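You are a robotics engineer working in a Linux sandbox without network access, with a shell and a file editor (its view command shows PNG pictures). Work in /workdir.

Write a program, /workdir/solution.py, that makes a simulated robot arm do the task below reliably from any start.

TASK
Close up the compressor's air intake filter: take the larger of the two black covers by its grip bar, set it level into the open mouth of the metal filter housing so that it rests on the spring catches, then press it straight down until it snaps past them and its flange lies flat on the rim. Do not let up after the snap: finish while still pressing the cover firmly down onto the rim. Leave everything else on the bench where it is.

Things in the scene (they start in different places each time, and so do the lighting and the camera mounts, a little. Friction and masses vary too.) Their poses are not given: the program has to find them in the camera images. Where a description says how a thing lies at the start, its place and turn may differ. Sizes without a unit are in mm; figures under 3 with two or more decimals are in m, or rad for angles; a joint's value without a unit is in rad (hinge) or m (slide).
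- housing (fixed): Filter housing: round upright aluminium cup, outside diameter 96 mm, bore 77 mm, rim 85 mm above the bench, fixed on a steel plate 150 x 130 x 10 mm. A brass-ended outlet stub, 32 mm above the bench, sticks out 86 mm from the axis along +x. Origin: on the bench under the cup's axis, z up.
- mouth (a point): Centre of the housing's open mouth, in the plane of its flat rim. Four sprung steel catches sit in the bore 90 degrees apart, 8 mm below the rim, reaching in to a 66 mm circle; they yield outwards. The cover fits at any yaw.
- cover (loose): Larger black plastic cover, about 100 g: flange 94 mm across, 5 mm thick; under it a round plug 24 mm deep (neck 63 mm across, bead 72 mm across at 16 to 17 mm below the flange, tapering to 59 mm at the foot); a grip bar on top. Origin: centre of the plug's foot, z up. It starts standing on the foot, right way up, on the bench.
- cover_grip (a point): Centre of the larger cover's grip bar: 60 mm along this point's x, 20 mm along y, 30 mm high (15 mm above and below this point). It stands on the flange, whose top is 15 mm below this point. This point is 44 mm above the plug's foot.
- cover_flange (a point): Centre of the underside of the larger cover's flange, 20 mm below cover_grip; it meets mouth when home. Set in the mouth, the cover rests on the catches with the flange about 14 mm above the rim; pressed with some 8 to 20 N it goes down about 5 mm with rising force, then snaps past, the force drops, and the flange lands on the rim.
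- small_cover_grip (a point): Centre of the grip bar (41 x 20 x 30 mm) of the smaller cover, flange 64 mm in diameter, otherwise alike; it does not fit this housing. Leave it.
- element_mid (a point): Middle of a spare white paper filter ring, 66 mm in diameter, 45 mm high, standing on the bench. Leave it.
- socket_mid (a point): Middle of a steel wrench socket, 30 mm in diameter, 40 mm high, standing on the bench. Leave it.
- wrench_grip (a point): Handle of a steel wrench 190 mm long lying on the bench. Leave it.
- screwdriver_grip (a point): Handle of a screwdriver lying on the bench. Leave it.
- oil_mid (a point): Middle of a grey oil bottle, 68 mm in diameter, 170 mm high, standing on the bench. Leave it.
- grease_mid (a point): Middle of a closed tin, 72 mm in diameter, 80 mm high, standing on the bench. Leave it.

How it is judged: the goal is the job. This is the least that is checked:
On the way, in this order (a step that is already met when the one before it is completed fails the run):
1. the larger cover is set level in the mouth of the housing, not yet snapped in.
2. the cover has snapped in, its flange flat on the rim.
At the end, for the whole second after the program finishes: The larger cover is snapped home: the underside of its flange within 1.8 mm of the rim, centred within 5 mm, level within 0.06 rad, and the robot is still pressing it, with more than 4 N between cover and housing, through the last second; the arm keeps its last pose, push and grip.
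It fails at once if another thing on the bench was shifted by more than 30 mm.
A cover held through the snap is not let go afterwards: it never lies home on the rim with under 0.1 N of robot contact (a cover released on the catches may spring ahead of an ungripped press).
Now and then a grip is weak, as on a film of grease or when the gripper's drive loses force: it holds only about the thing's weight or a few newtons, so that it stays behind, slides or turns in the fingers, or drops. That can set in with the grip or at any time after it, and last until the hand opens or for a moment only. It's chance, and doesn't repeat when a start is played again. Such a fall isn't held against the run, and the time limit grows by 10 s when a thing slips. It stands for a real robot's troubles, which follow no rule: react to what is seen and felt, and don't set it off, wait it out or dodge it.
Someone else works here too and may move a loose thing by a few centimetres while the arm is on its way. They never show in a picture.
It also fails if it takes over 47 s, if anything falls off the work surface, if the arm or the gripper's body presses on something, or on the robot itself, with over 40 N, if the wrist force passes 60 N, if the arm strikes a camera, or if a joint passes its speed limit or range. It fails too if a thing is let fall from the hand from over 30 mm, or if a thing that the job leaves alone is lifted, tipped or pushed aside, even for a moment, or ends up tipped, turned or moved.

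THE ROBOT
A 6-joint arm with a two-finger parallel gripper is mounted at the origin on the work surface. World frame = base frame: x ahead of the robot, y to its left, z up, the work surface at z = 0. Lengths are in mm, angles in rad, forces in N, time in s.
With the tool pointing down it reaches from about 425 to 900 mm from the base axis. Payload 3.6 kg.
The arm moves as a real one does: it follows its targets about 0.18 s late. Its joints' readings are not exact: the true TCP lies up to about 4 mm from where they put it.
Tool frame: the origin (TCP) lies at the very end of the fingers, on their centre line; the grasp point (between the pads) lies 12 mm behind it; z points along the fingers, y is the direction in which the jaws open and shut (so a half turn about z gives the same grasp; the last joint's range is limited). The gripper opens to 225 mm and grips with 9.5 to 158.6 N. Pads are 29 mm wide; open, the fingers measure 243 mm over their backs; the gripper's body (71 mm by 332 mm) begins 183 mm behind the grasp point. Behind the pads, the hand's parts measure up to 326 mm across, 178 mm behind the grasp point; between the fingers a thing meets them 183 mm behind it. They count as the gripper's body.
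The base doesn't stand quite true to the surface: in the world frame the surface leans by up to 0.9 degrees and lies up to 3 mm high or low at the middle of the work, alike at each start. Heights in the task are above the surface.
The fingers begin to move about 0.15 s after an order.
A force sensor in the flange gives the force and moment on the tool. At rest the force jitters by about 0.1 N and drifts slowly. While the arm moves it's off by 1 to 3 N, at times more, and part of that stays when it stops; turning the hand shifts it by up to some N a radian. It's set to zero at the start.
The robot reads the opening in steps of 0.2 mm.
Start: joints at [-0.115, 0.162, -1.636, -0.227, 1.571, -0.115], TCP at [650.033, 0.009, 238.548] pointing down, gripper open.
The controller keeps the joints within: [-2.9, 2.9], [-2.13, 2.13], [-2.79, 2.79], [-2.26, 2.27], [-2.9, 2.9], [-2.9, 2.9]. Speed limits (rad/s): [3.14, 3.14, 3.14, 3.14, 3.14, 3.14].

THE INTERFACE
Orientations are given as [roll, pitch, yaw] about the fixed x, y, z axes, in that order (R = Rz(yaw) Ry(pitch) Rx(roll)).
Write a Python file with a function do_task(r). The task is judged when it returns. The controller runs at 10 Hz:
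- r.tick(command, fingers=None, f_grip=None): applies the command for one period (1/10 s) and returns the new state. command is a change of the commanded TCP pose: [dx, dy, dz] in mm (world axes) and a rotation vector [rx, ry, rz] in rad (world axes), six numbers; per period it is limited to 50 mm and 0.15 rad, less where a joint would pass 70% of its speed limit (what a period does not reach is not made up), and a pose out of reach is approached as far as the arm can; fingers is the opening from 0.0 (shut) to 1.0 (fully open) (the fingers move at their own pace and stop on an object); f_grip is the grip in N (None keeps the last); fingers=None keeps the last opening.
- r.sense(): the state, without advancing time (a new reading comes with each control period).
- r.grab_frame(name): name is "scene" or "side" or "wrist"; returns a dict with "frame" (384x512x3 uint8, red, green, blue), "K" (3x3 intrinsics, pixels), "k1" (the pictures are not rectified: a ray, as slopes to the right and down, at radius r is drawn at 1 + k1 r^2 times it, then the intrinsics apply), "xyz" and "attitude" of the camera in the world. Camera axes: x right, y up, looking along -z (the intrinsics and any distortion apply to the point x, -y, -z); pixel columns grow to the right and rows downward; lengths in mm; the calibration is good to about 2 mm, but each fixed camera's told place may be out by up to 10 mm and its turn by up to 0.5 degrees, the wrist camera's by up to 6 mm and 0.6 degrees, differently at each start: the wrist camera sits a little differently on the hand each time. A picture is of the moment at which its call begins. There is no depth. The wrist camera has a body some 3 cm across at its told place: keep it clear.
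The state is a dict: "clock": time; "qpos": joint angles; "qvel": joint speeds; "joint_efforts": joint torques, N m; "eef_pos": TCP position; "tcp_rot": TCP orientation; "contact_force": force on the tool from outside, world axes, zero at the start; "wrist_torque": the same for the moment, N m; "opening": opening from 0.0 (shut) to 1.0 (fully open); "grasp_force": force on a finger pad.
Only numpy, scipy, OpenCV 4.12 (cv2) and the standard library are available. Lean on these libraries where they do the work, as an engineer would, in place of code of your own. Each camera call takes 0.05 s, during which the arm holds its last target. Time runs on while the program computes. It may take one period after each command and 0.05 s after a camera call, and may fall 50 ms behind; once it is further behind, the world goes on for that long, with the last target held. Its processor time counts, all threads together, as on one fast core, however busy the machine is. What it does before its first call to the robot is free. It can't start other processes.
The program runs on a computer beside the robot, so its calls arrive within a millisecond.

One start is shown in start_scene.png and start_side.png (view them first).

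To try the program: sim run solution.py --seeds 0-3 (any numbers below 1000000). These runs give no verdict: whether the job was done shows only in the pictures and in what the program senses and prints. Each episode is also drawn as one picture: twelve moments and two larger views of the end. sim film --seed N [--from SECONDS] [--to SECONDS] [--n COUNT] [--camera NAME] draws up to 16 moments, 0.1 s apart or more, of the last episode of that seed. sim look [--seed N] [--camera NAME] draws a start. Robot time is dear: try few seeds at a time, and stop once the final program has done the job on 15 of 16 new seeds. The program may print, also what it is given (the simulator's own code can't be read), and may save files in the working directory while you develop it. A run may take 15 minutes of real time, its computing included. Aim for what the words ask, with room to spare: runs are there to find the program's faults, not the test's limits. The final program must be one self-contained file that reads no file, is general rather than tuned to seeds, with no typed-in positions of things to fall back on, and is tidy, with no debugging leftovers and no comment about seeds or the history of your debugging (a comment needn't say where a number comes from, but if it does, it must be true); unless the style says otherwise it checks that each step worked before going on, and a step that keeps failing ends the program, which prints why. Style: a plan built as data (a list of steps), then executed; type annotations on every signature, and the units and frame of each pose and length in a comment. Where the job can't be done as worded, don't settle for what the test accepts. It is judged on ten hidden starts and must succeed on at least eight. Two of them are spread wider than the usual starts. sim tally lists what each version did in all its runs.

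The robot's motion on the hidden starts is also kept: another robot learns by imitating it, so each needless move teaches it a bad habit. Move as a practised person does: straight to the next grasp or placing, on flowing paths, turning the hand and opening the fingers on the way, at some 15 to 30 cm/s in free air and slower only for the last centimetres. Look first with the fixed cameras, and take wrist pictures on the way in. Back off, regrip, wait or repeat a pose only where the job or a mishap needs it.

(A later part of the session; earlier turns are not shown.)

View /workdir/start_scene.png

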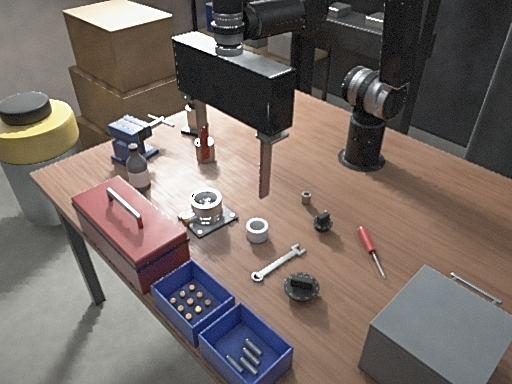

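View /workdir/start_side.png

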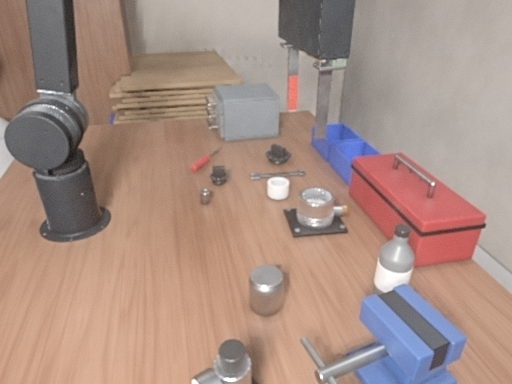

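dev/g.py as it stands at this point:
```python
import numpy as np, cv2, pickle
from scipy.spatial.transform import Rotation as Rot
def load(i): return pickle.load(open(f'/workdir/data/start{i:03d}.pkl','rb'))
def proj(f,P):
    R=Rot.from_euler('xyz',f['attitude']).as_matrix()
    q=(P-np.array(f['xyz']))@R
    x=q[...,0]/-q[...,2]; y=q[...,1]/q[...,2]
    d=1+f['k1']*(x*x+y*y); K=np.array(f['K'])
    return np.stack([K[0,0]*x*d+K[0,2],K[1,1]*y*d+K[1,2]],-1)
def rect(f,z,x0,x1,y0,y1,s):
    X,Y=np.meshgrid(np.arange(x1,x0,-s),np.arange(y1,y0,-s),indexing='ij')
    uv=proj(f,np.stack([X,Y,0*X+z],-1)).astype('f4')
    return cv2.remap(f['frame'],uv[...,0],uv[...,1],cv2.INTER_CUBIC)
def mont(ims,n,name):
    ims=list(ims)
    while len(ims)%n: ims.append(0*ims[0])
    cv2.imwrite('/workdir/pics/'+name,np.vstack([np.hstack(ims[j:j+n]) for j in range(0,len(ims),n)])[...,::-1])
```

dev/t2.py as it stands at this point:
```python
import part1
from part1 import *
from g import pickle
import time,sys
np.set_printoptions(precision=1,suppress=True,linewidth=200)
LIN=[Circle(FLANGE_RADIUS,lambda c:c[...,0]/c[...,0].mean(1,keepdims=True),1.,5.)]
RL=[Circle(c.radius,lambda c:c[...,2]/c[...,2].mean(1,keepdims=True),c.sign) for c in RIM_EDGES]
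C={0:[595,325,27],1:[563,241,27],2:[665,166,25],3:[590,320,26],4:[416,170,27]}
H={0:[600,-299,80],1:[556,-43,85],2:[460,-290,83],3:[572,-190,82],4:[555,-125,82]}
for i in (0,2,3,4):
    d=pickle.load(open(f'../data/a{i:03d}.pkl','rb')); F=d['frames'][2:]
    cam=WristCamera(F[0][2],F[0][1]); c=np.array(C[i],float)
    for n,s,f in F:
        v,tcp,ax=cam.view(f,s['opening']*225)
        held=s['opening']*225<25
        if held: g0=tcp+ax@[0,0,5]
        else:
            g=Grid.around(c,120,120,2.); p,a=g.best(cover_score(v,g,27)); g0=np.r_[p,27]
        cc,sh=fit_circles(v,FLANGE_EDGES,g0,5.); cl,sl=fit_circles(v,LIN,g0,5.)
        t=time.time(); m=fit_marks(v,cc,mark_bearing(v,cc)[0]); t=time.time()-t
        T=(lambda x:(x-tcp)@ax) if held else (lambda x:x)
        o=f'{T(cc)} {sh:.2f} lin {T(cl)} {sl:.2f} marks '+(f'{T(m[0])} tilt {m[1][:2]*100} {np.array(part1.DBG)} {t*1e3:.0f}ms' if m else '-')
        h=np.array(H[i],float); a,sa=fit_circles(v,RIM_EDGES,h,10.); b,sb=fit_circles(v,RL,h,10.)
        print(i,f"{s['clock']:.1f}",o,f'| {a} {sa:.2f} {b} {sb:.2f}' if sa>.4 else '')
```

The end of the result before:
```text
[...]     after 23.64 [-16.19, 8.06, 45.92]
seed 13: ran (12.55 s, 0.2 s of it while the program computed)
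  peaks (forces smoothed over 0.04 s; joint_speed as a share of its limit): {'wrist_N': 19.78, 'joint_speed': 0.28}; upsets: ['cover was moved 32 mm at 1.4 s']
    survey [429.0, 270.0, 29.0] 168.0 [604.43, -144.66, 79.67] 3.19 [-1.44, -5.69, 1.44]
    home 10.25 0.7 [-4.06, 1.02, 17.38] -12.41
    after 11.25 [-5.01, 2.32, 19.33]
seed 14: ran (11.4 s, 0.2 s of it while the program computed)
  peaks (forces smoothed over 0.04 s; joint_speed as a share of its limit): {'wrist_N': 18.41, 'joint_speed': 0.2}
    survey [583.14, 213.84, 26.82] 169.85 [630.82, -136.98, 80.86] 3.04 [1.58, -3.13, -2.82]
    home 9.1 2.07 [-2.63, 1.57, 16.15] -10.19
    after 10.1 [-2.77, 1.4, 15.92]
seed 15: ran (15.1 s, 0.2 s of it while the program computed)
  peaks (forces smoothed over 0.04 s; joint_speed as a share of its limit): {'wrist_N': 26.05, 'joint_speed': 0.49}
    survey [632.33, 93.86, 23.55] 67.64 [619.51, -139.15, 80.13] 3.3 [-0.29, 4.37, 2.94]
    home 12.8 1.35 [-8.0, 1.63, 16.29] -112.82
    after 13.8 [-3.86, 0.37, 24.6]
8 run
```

```bash
cd /workdir/dev; cp ../log.txt log8.txt; for s in 8 9 10 11 12 15; do sed -n "/^seed $s:/,/ID /p" ../log.txt | grep -v 'printed\|choose' | awk '/push/{n++; if(n>48) next} /^    held /{h++; if(h>1 && $(NF)=="50.0") next} {print}' | cut -c1-130| head -75 | (if [ $s = 9 -o $s = 12 -o $s = 15 ]; then cat; else grep -v push; fi); done
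```

```bash
cd /workdir/dev; python3 - <<'E'
from g import *
ims=[]
for i,ts in ((8,(9,13)),(11,(4.5,8)),(12,(4.9,8)),(9,(3.9,8)),(10,(4,8))):
    d=pickle.load(open(f'../data/a{i:03d}.pkl','rb'))
    F=[(s,f) for n,s,f in d['frames'] if n=='wrist' and ts[0]<s['clock']<ts[1]][:4]
    for k in range(4):
        im=F[min(k,len(F)-1)][1]['frame'].copy(); cv2.putText(im,f"{i} {F[min(k,len(F)-1)][0]['clock']:.2f}",(5,370),0,.8,(0,255,0),2); ims.append(im)
mont(ims,4,'a.png')
E
```

View /workdir/pics/a.png

```text
seed 8: ran (17.13 s, 0.18 s of it while the program computed)
  peaks (forces smoothed over 0.04 s; joint_speed as a share of its limit): {'wrist_N': 26.95, 'joint_speed': 0.29}; upsets: ['cov
    -- survey 0.0
    survey [456.0, 171.0, 29.0] 66.0 [504.0, -111.0, 85.0] 2.14 [0.86, -0.45, 0.1]
    -- reach 0.33
    cover 1.38 True [436.74, 174.02, 26.73] [0.0, 0.0, 1.0] 69.0 2.28 68.77
    cover 1.73 True [447.26, 185.51, 25.7] [0.0, 0.0, 1.0] 69.0 3.06 68.63
    cover 2.08 True [449.03, 184.61, 27.43] [0.0, 0.0, 1.0] 69.0 2.71 68.57
    -- grip 2.58
    -- carry 3.18
    held 3.53 [0.1, -0.75, 10.91] 0.0 20.08 3.66 150.0
    carry failed: the fingers have closed on nothing; recovering.
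    -- look_again 3.73
    cover 4.68 True [444.15, 183.61, 26.55] [0.0, 0.0, 1.0] 69.0 3.53 68.7
    -- reach 4.68
    cover 5.03 True [444.15, 183.76, 25.54] [0.0, 0.0, 1.0] 69.0 3.54 68.25
    cover 5.38 True [444.18, 183.55, 26.44] [0.0, 0.0, 1.0] 69.0 2.91 68.38
    -- grip 5.68
    -- carry 6.28
    mouth 7.68 0.62 [488.01, -115.2, 83.76] 0.49 135.31
    carry failed: the wrist camera did not find the housing's rim; recovering.
    -- stand_off 7.98
    -- carry 9.18
    mouth 9.53 1.17 [488.21, -113.54, 82.43] 0.92 122.65
    mouth 9.88 1.2 [488.1, -114.01, 81.7] 0.9 119.56
    mouth 10.23 0.79 [488.6, -114.05, 80.98] 0.6 68.6
    -- lower 10.33
    -- seat 11.13
    -- press 12.38
    home 14.83 1.6 [-3.59, 1.97, 16.31] 31.43
    The cover is home and is being held down.
    after 15.83 [-1.82, 1.04, 18.46]
    ID 1158c5
seed 9: ran (13.21 s, 0.21 s of it while the program computed)
  peaks (forces smoothed over 0.04 s; joint_speed as a share of its limit): {'wrist_N': 40.6, 'joint_speed': 0.28}; upsets: ['cove
    -- survey 0.0
    mouth 0.28 0.63 [519.13, -125.66, 82.99] 0.48 181.27
    survey [477.0, 201.0, 29.0] 24.0 [525.0, -117.0, 85.0] 2.74 [-1.57, -4.76, -0.61]
    -- reach 0.36
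    cover 1.41 False [468.57, 197.27, 27.47] [0.0, 0.0, 1.0] 21.0 2.3 21.0
    cover 1.76 True [448.73, 183.96, 24.66] [0.0, 0.0, 1.0] 21.0 3.65 21.21
    cover 2.11 True [449.87, 182.99, 27.81] [0.0, 0.0, 1.0] 21.0 2.71 20.83
    -- grip 2.61
    -- carry 3.21
    held 3.56 [-0.08, -0.82, 4.4] 0.06 19.89 49.89 50.0
    mouth 4.26 0.72 [519.8, -129.24, 81.59] 0.62 249.48
    mouth 4.61 1.16 [519.33, -128.62, 80.54] 0.96 150.9
    -- lower 4.91
    -- seat 5.71
      push 5.81 21.74 [-1.47, 0.13, -2.66] [-16.75, 9.34, 24.77]
      push 5.91 21.63 [-2.04, 0.37, -0.84] [-16.89, 9.45, 24.47]
      push 6.01 21.62 [-2.57, 0.66, -0.95] [-16.31, 9.55, 24.11]
      push 6.11 21.63 [-3.1, 0.95, -0.95] [-16.42, 9.41, 24.39]
      push 6.21 21.4 [-3.46, 0.98, -0.73] [-7.63, 6.41, 18.23]
      push 6.31 20.91 [-3.34, 0.66, -0.45] [-3.7, 6.2, 14.65]
      push 6.41 20.17 [-2.72, 0.43, -0.27] [6.46, 2.9, -4.06]
      push 6.51 18.62 [-0.85, -0.11, -1.65] [4.7, -3.82, -6.58]
      push 6.61 17.9 [-0.38, -0.37, -2.48] [3.14, -2.39, -5.09]
      push 6.71 17.71 [-0.76, -0.23, -3.01] [3.33, -1.75, -5.22]
      push 6.81 17.59 [-1.07, -0.1, -3.09] [1.99, -1.67, -3.11]
      push 6.91 17.21 [-1.4, -0.01, -2.82] [1.75, 0.34, 0.79]
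      push 7.01 16.98 [-1.51, 0.03, -2.86] [0.85, 1.69, 2.69]
      push 7.11 16.82 [-1.57, 0.05, -2.63] [1.04, 2.28, 3.18]
      push 7.21 16.75 [-1.61, 0.03, -2.65] [0.57, 2.64, 4.03]
      push 7.31 16.71 [-1.62, 0.03, -2.56] [0.35, 2.71, 4.06]
      push 7.41 16.67 [-1.62, 0.03, -2.56] [0.62, 3.02, 4.1]
      push 7.51 16.68 [-1.63, 0.05, -2.59] [0.42, 3.08, 4.12]
      push 7.61 16.67 [-1.63, 0.04, -2.58] [0.44, 3.01, 4.6]
      push 7.71 16.67 [-1.64, 0.06, -2.51] [0.33, 3.22, 4.24]
      push 7.81 16.67 [-1.62, 0.06, -2.56] [0.05, 2.83, 4.34]
      push 7.91 16.69 [-1.65, 0.05, -2.57] [0.27, 3.09, 4.18]
      push 8.01 16.67 [-1.64, 0.04, -2.56] [0.29, 3.15, 4.42]
      push 8.11 16.67 [-1.63, 0.05, -2.54] [0.26, 3.1, 4.36]
      push 8.21 16.66 [-1.63, 0.04, -2.54] [0.28, 2.82, 4.56]
    -- press 8.26
      push 8.36 16.29 [-1.63, 0.05, -3.21] [0.22, 3.09, 4.32] 3.2
      push 8.46 16.14 [-1.71, 0.06, -3.29] [0.03, 4.05, 5.69] 3.45
      push 8.56 15.85 [-1.79, 0.08, -3.42] [-1.9, 5.68, 9.2] 3.7
      push 8.66 15.62 [-1.95, 0.19, -3.72] [-1.62, 7.7, 10.19] 3.95
      push 8.76 15.21 [-1.98, 0.43, -3.79] [-1.95, 6.74, 10.1] 4.2
      push 8.86 14.78 [-2.02, 0.61, -4.02] [-1.36, 6.28, 10.21] 4.45
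      push 8.96 14.19 [-1.99, 0.74, -4.11] [-1.13, 5.5, 9.42] 4.7
      push 9.06 13.53 [-1.96, 0.83, -4.04] [1.41, 3.7, 5.51] 4.7
      push 9.16 12.9 [-1.94, 0.82, -4.07] [0.7, 4.52, 7.89] 4.7
      push 9.26 12.16 [-1.81, 0.84, -3.96] [4.53, 1.5, -0.78] 4.7
      push 9.36 10.65 [-0.98, 0.74, -3.18] [7.53, -2.76, -10.19] 4.7
      push 9.46 9.89 [-0.73, 0.73, -1.45] [5.85, -2.44, -6.82] 2.2
      push 9.56 9.41 [-0.44, 0.69, -1.72] [8.25, -2.65, -9.2] 2.2
      push 9.66 8.89 [-0.02, 0.52, -1.68] [7.76, -1.62, -9.12] 2.2
      push 9.76 8.24 [0.27, 0.44, -1.55] [5.45, 0.32, -10.91] 2.2
      push 9.86 7.49 [0.39, 0.4, -1.45] [7.17, 0.57, -11.4] 2.2
      push 9.96 6.73 [0.63, 0.41, -1.45] [6.11, 0.84, -11.34] 2.2
      push 10.06 6.05 [0.65, 0.5, -1.52] [5.21, 0.52, -10.66] 2.2
      push 10.16 5.4 [0.54, 0.58, -1.54] [4.78, 0.5, -9.56] 2.2
      push 10.26 4.73 [0.42, 0.62, -1.54] [4.61, 0.64, -9.14] 2.2
      push 10.36 4.09 [0.35, 0.67, -1.56] [4.49, 0.4, -9.01] 2.2
      push 10.46 3.47 [0.29, 0.69, -1.58] [4.21, 0.3, -8.25] 2.2
      push 10.56 2.99 [0.15, 0.76, -1.72] [0.53, 0.06, -2.08] 2.2
    home 10.91 2.99 [-11.86, 4.73, 20.41] 20.83
    The cover is home and is being held down.
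    after 11.91 [-16.9, 11.51, 30.77]
    ID 466034
seed 10: ran (12.5 s, 0.2 s of it while the program computed)
  peaks (forces smoothed over 0.04 s; joint_speed as a share of its limit): {'wrist_N': 17.4, 'joint_speed': 0.22}
    -- survey 0.0
    mouth 0.27 0.85 [622.38, -239.56, 77.13] 0.72 241.17
    cover 0.35 False [531.04, 223.52, 28.51] [0.0, 0.0, 1.0] 39.0 3.15 39.0
    survey [531.04, 223.52, 28.51] 39.0 [622.38, -239.56, 77.13] 3.69 [3.51, 2.79, -3.76]
    -- reach 0.35
    cover 1.4 True [530.83, 220.62, 25.67] [0.0, 0.0, 1.0] 39.0 2.36 38.84
    cover 1.75 True [532.11, 218.63, 25.84] [0.0, 0.0, 1.0] 39.0 2.42 38.99
    -- grip 2.15
    -- carry 2.75
    held 3.1 [-0.7, -0.77, 5.13] 0.02 19.89 49.85 50.0
    mouth 4.85 1.04 [622.18, -240.57, 77.86] 0.83 134.85
    mouth 5.2 0.66 [621.32, -240.21, 76.34] 0.5 51.94
    -- lower 5.3
    -- seat 6.1
    -- press 7.35
    home 10.2 3.07 [-2.0, 2.36, 16.77] 30.01
    The cover is home and is being held down.
    after 11.2 [-2.97, 1.2, 16.97]
    ID 969dd9
seed 11: ran (15.56 s, 0.21 s of it while the program computed)
  peaks (forces smoothed over 0.04 s; joint_speed as a share of its limit): {'wrist_N': 31.88, 'joint_speed': 0.23}
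    -- survey 0.0
    survey [531.0, 255.0, 29.0] 57.0 [399.0, -261.0, 85.0] 2.35 [4.18, -5.07, -3.13]
    -- reach 0.36
    cover 1.06 True [522.03, 271.61, 14.44] [0.0, 0.0, 1.0] 57.0 1.54 58.6
    cover 1.41 True [525.96, 266.43, 23.68] [0.0, 0.0, 1.0] 60.0 1.85 59.55
    cover 1.76 True [528.31, 263.98, 23.55] [0.0, 0.0, 1.0] 60.0 3.09 59.44
    cover 2.11 True [530.27, 261.59, 24.65] [0.0, 0.0, 1.0] 60.0 3.03 59.04
    -- grip 2.31
    -- carry 2.91
    held 3.26 [-0.83, -1.05, 2.08] 0.01 19.89 49.86 50.0
    mouth 5.36 0.9 [395.04, -252.98, 82.45] 0.51 114.31
    mouth 5.71 0.57 [395.61, -251.41, 82.28] 0.33 39.8
    carry failed: the wrist camera did not find the housing's rim; recovering.
    -- stand_off 5.81
    -- carry 7.01
    mouth 7.36 1.12 [397.08, -250.67, 82.0] 0.9 113.64
    mouth 7.71 1.15 [396.27, -251.08, 81.91] 0.83 106.74
    mouth 8.06 0.74 [396.31, -251.62, 81.06] 0.58 63.82
    -- lower 8.16
    -- seat 8.96
    -- press 10.01
    home 13.26 1.11 [-2.99, 3.44, 17.8] 5.2
    The cover is home and is being held down.
    after 14.26 [-4.02, 3.54, 18.76]
    ID 01d8ff
seed 12: ran (24.94 s, 0.19 s of it while the program computed)
  peaks (forces smoothed over 0.04 s; joint_speed as a share of its limit): {'wrist_N': 49.64, 'joint_speed': 0.33}
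    -- survey 0.0
    mouth 0.26 0.89 [630.03, -152.48, 78.5] 0.76 153.81
    survey [369.0, 303.0, 29.0] 69.0 [630.03, -152.48, 78.5] 3.61 [-2.32, -0.41, 3.58]
    -- reach 0.34
    cover 1.39 True [361.46, 306.19, 32.81] [0.0, 0.0, 1.0] 102.0 2.16 102.72
    cover 1.74 True [360.65, 305.2, 28.66] [0.0, 0.0, 1.0] 102.0 2.67 103.07
    cover 2.09 True [362.14, 302.82, 27.87] [0.0, 0.0, 1.0] 102.0 3.03 102.86
    cover 2.44 True [364.11, 301.02, 26.57] [0.0, 0.0, 1.0] 102.0 3.12 102.63
    -- grip 2.84
    -- carry 3.44
    held 3.79 [-0.86, -1.24, 4.96] 0.02 19.89 49.88 50.0
    mouth 5.89 0.76 [632.07, -156.35, 77.71] 0.68 116.03
    -- lower 6.19
    -- seat 6.99
      push 7.09 21.1 [-0.98, 0.27, -1.82] [-6.87, 2.15, 10.86]
      push 7.19 21.02 [-1.2, 0.36, -1.49] [-8.8, 2.72, 13.36]
      push 7.29 20.98 [-1.49, 0.43, -1.15] [-8.47, 2.77, 13.82]
      push 7.39 20.95 [-1.73, 0.51, -1.1] [-7.66, 2.21, 14.81]
      push 7.49 20.71 [-1.72, 0.49, -0.74] [-7.31, 2.26, 14.16]
      push 7.59 20.0 [-1.22, 0.29, -0.36] [-0.21, -0.8, 0.82]
      push 7.69 19.2 [-0.42, 0.0, -2.28] [-0.34, -0.93, 0.03]
      push 7.79 18.84 [-0.51, 0.03, -2.84] [-0.16, -0.56, 0.65]
      push 7.89 18.39 [-0.7, 0.12, -2.65] [-0.11, -0.8, 0.51]
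      push 7.99 17.57 [-0.68, 0.07, -2.31] [-2.2, 0.38, 5.09]
      push 8.09 17.14 [-0.82, 0.13, -2.01] [-3.8, 1.29, 8.54]
      push 8.19 16.94 [-0.93, 0.17, -1.72] [-4.8, 2.0, 10.02]
      push 8.29 16.88 [-1.01, 0.21, -1.64] [-4.8, 1.95, 10.41]
      push 8.39 16.86 [-1.06, 0.23, -1.62] [-4.12, 1.47, 9.96]
      push 8.49 16.84 [-1.09, 0.24, -1.69] [-4.11, 1.62, 9.91]
      push 8.59 16.81 [-1.08, 0.24, -1.68] [-4.12, 1.59, 10.22]
      push 8.69 16.81 [-1.13, 0.25, -1.67] [-4.45, 1.73, 10.81]
      push 8.79 16.8 [-1.16, 0.25, -1.57] [-4.19, 1.76, 10.48]
      push 8.89 16.79 [-1.18, 0.29, -1.63] [-3.96, 1.28, 10.49]
      push 8.99 16.74 [-1.16, 0.27, -1.58] [-3.6, 1.25, 10.44]
      push 9.09 16.72 [-1.13, 0.25, -1.61] [-3.47, 1.29, 10.29]
      push 9.19 16.7 [-1.11, 0.23, -1.64] [-3.21, 1.4, 10.43]
      push 9.29 16.65 [-1.06, 0.22, -1.59] [-3.02, 1.68, 10.55]
      push 9.39 16.64 [-1.04, 0.22, -1.6] [-3.17, 1.67, 10.58]
      push 9.49 16.63 [-1.03, 0.22, -1.61] [-3.46, 1.55, 10.43]
    -- press 9.54
      push 9.64 16.67 [-1.04, 0.23, -3.15] [-4.94, 2.29, 11.5] 3.2
      push 9.74 16.36 [-1.32, 0.32, -3.13] [-6.2, 2.72, 15.07] 3.45
      push 9.84 16.01 [-1.66, 0.46, -3.35] [-8.01, 2.78, 18.03] 3.7
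      push 9.94 15.64 [-1.94, 0.58, -3.58] [-7.75, 2.29, 18.35] 3.95
      push 10.04 15.05 [-2.07, 0.59, -3.62] [-5.82, 2.12, 16.38] 4.2
      push 10.14 14.48 [-2.05, 0.6, -3.62] [-4.51, 1.74, 15.14] 4.2
      push 10.24 13.8 [-1.9, 0.53, -3.53] [-4.56, 1.17, 14.03] 4.2
      push 10.34 13.09 [-1.76, 0.46, -3.48] [-2.42, 1.44, 10.36] 4.2
      push 10.44 11.24 [-0.79, 0.18, -2.36] [3.04, -0.53, -0.41] 4.2
      push 10.54 10.13 [-0.54, 0.26, -3.09] [2.17, -0.48, -0.47] 4.2
      push 10.64 8.7 [-0.2, 0.32, -0.77] [1.07, -2.7, -0.84] 2.2
      push 10.74 7.94 [0.12, 0.22, -1.43] [0.23, -2.03, -1.53] 2.2
      push 10.84 7.46 [-0.06, 0.22, -1.72] [1.22, -0.03, -0.21] 2.2
      push 10.94 6.79 [-0.18, 0.24, -1.53] [0.74, 1.04, -0.35] 2.2
      push 11.04 6.16 [-0.19, 0.27, -1.57] [0.37, 0.18, 0.22] 2.2
      push 11.14 5.6 [-0.23, 0.33, -1.63] [-0.2, -0.78, 0.6] 2.2
      push 11.24 4.91 [-0.16, 0.3, -1.52] [-0.67, -0.93, 0.85] 2.2
      push 11.34 4.31 [-0.18, 0.3, -1.6] [-0.63, -0.76, 0.48] 2.2
      push 11.44 3.85 [-0.34, 0.35, -1.74] [-2.16, -0.73, 5.58] 2.2
      push 11.54 3.8 [-0.81, 0.54, -2.15] [-2.72, -0.21, 10.07] 2.2
      push 11.64 3.78 [-1.19, 0.69, -2.18] [-3.51, 0.14, 13.29] 2.2
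      push 11.74 3.79 [-1.41, 0.77, -2.21] [-4.2, 0.52, 14.57] 2.2
      push 11.84 3.78 [-1.49, 0.79, -2.31] [-4.53, 0.42, 15.48] 2.32
    press failed: the flange is not seen to reach the rim; recovering.
    -- slacken 15.94
    -- press 15.94
    held 16.59 [-1.02, -1.13, 4.11] 0.02 20.08 10.06 10.0
    held 18.34 [-1.13, -1.32, 1.16] 0.03 20.28 19.54 10.0
    held 18.69 [-1.13, -1.21, 1.06] 0.03 20.08 21.76 10.0
    held 19.04 [-1.12, -1.22, 1.1] 0.03 20.08 21.76 10.0
    held 19.39 [-1.11, -1.25, 1.09] 0.03 20.08 21.75 10.0
    held 19.74 [-1.14, -1.24, 1.21] 0.03 20.08 21.76 10.0
    held 20.09 [-1.09, -1.25, 1.15] 0.02 20.08 21.75 10.0
seed 15: ran (15.1 s, 0.2 s of it while the program computed)
  peaks (forces smoothed over 0.04 s; joint_speed as a share of its limit): {'wrist_N': 26.05, 'joint_speed': 0.49}
    -- survey 0.0
    mouth 0.26 0.98 [619.51, -139.15, 80.13] 0.69 142.43
    cover 0.35 True [632.33, 93.86, 23.55] [0.0, 0.0, 1.0] 69.0 2.24 67.64
    survey [632.33, 93.86, 23.55] 67.64 [619.51, -139.15, 80.13] 3.3 [-0.29, 4.37, 2.94]
    -- reach 0.35
    cover 0.7 True [632.98, 93.99, 24.38] [0.0, 0.0, 1.0] 66.0 2.07 67.63
    cover 1.05 True [634.14, 95.53, 23.91] [0.0, 0.0, 1.0] 66.0 1.86 66.82
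    cover 1.4 True [635.93, 96.52, 23.75] [0.0, 0.0, 1.0] 66.0 2.15 66.66
    cover 1.75 True [637.69, 96.51, 23.59] [0.0, 0.0, 1.0] 66.0 2.71 66.81
    cover 2.1 True [639.55, 95.7, 23.48] [0.0, 0.0, 1.0] 66.0 3.27 66.65
    cover 2.45 True [640.73, 93.63, 23.17] [0.0, 0.0, 1.0] 66.0 3.34 67.18
    -- grip 2.75
    -- carry 3.35
    held 3.7 [1.92, -0.75, 3.24] 0.02 19.89 49.84 50.0
    mouth 4.4 1.06 [626.7, -140.72, 79.17] 0.47 152.53
    -- lower 4.7
    -- seat 5.5
      push 5.6 22.07 [-2.17, 0.23, -2.61] [0.94, 1.33, 1.72]
      push 5.7 21.95 [-2.32, 0.28, -2.82] [1.11, 1.59, 1.85]
      push 5.8 21.89 [-2.41, 0.31, -2.87] [1.38, 1.67, 2.19]
      push 5.9 21.8 [-2.46, 0.33, -2.78] [0.93, 2.13, 3.3]
      push 6.0 21.78 [-2.52, 0.35, -2.68] [1.35, 1.95, 2.68]
      push 6.1 21.78 [-2.54, 0.34, -2.8] [1.4, 1.59, 2.25]
      push 6.2 21.77 [-2.52, 0.35, -2.86] [1.3, 1.81, 2.39]
      push 6.3 21.77 [-2.52, 0.35, -2.83] [1.27, 1.9, 2.69]
      push 6.4 21.79 [-2.54, 0.36, -2.82] [1.58, 1.77, 2.52]
      push 6.5 21.78 [-2.54, 0.34, -2.81] [1.14, 1.93, 2.51]
      push 6.6 21.77 [-2.53, 0.34, -2.82] [1.55, 1.94, 2.47]
      push 6.7 21.77 [-2.52, 0.35, -2.82] [1.74, 1.93, 2.62]
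      push 6.8 21.78 [-2.53, 0.35, -2.82] [1.46, 1.96, 2.38]
      push 6.9 21.78 [-2.54, 0.35, -2.85] [1.66, 1.63, 2.6]
      push 7.0 21.77 [-2.52, 0.34, -2.8] [1.39, 1.85, 2.84]
      push 7.1 21.77 [-2.53, 0.34, -2.78] [1.43, 2.01, 2.39]
      push 7.2 21.76 [-2.52, 0.35, -2.83] [1.5, 1.61, 2.46]
      push 7.3 21.78 [-2.53, 0.35, -2.85] [1.26, 1.85, 2.53]
      push 7.4 21.77 [-2.53, 0.35, -2.81] [1.51, 1.86, 2.63]
      push 7.5 21.79 [-2.54, 0.35, -2.82] [1.4, 1.78, 2.37]
      push 7.6 21.78 [-2.52, 0.36, -2.83] [1.61, 1.82, 2.31]
      push 7.7 21.77 [-2.53, 0.35, -2.84] [1.65, 1.99, 2.48]
      push 7.8 21.76 [-2.52, 0.34, -2.82] [1.43, 1.98, 2.88]
      push 7.9 21.76 [-2.51, 0.36, -2.78] [1.43, 1.69, 2.6]
      push 8.0 21.76 [-2.52, 0.34, -2.81] [1.45, 2.04, 2.65]
    -- press 8.05
      push 8.15 21.77 [-2.53, 0.35, -3.21] [1.4, 1.9, 2.42] 3.2
      push 8.25 21.75 [-2.59, 0.38, -3.43] [1.27, 1.63, 2.02] 3.45
      push 8.35 21.6 [-2.73, 0.43, -3.55] [1.07, 2.92, 5.14] 3.7
      push 8.45 21.39 [-2.95, 0.4, -3.74] [2.13, 2.0, 4.96] 3.95
      push 8.55 21.18 [-3.13, 0.37, -3.99] [2.32, 2.35, 5.64] 4.2
      push 8.65 20.97 [-3.35, 0.34, -4.24] [2.44, 3.09, 6.93] 4.45
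      push 8.75 20.75 [-3.59, 0.29, -4.48] [3.06, 3.32, 7.52] 4.7
      push 8.85 20.5 [-3.8, 0.25, -4.7] [3.72, 3.69, 8.31] 4.95
      push 8.95 20.24 [-4.0, 0.23, -4.94] [3.84, 4.41, 9.02] 5.2
      push 9.05 19.96 [-4.19, 0.23, -5.17] [4.43, 5.0, 10.4] 5.45
      push 9.15 19.69 [-4.39, 0.26, -5.43] [4.56, 5.91, 11.47] 5.7
      push 9.25 19.37 [-4.57, 0.31, -5.63] [4.09, 6.73, 13.75] 5.95
      push 9.35 19.03 [-4.74, 0.38, -5.86] [4.6, 7.37, 14.4] 6.2
      push 9.45 18.64 [-4.89, 0.43, -6.06] [4.02, 8.82, 15.93] 6.45
      push 9.55 16.82 [-4.11, -0.1, -4.88] [14.16, 5.74, -4.8] 6.7
      push 9.65 16.02 [-3.71, -0.01, -5.9] [9.8, 7.88, 2.67] 6.7
      push 9.75 15.06 [-3.58, 0.47, -5.74] [6.06, 6.26, 6.78] 6.7
      push 9.85 14.0 [-3.65, 0.79, -5.63] [6.18, 4.8, 5.13] 6.7
      push 9.95 12.74 [-3.47, 0.9, -5.45] [5.75, 6.04, 4.47] 6.7
      push 10.05 11.75 [-3.46, 1.18, -5.71] [4.58, 5.83, 7.08] 6.7
      push 10.15 9.62 [-2.48, 1.09, -4.57] [5.06, 3.78, -9.39] 6.7
      push 10.25 8.3 [-2.26, 1.13, -0.88] [8.2, 2.28, -6.36] 2.2
      push 10.35 8.18 [-1.94, 1.18, -2.08] [8.69, 2.43, -11.43] 2.2
    home 12.8 1.35 [-8.0, 1.63, 16.29] -112.82
    The cover is home and is being held down.
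    after 13.8 [-3.86, 0.37, 24.6]
    ID 3b8c2b
```

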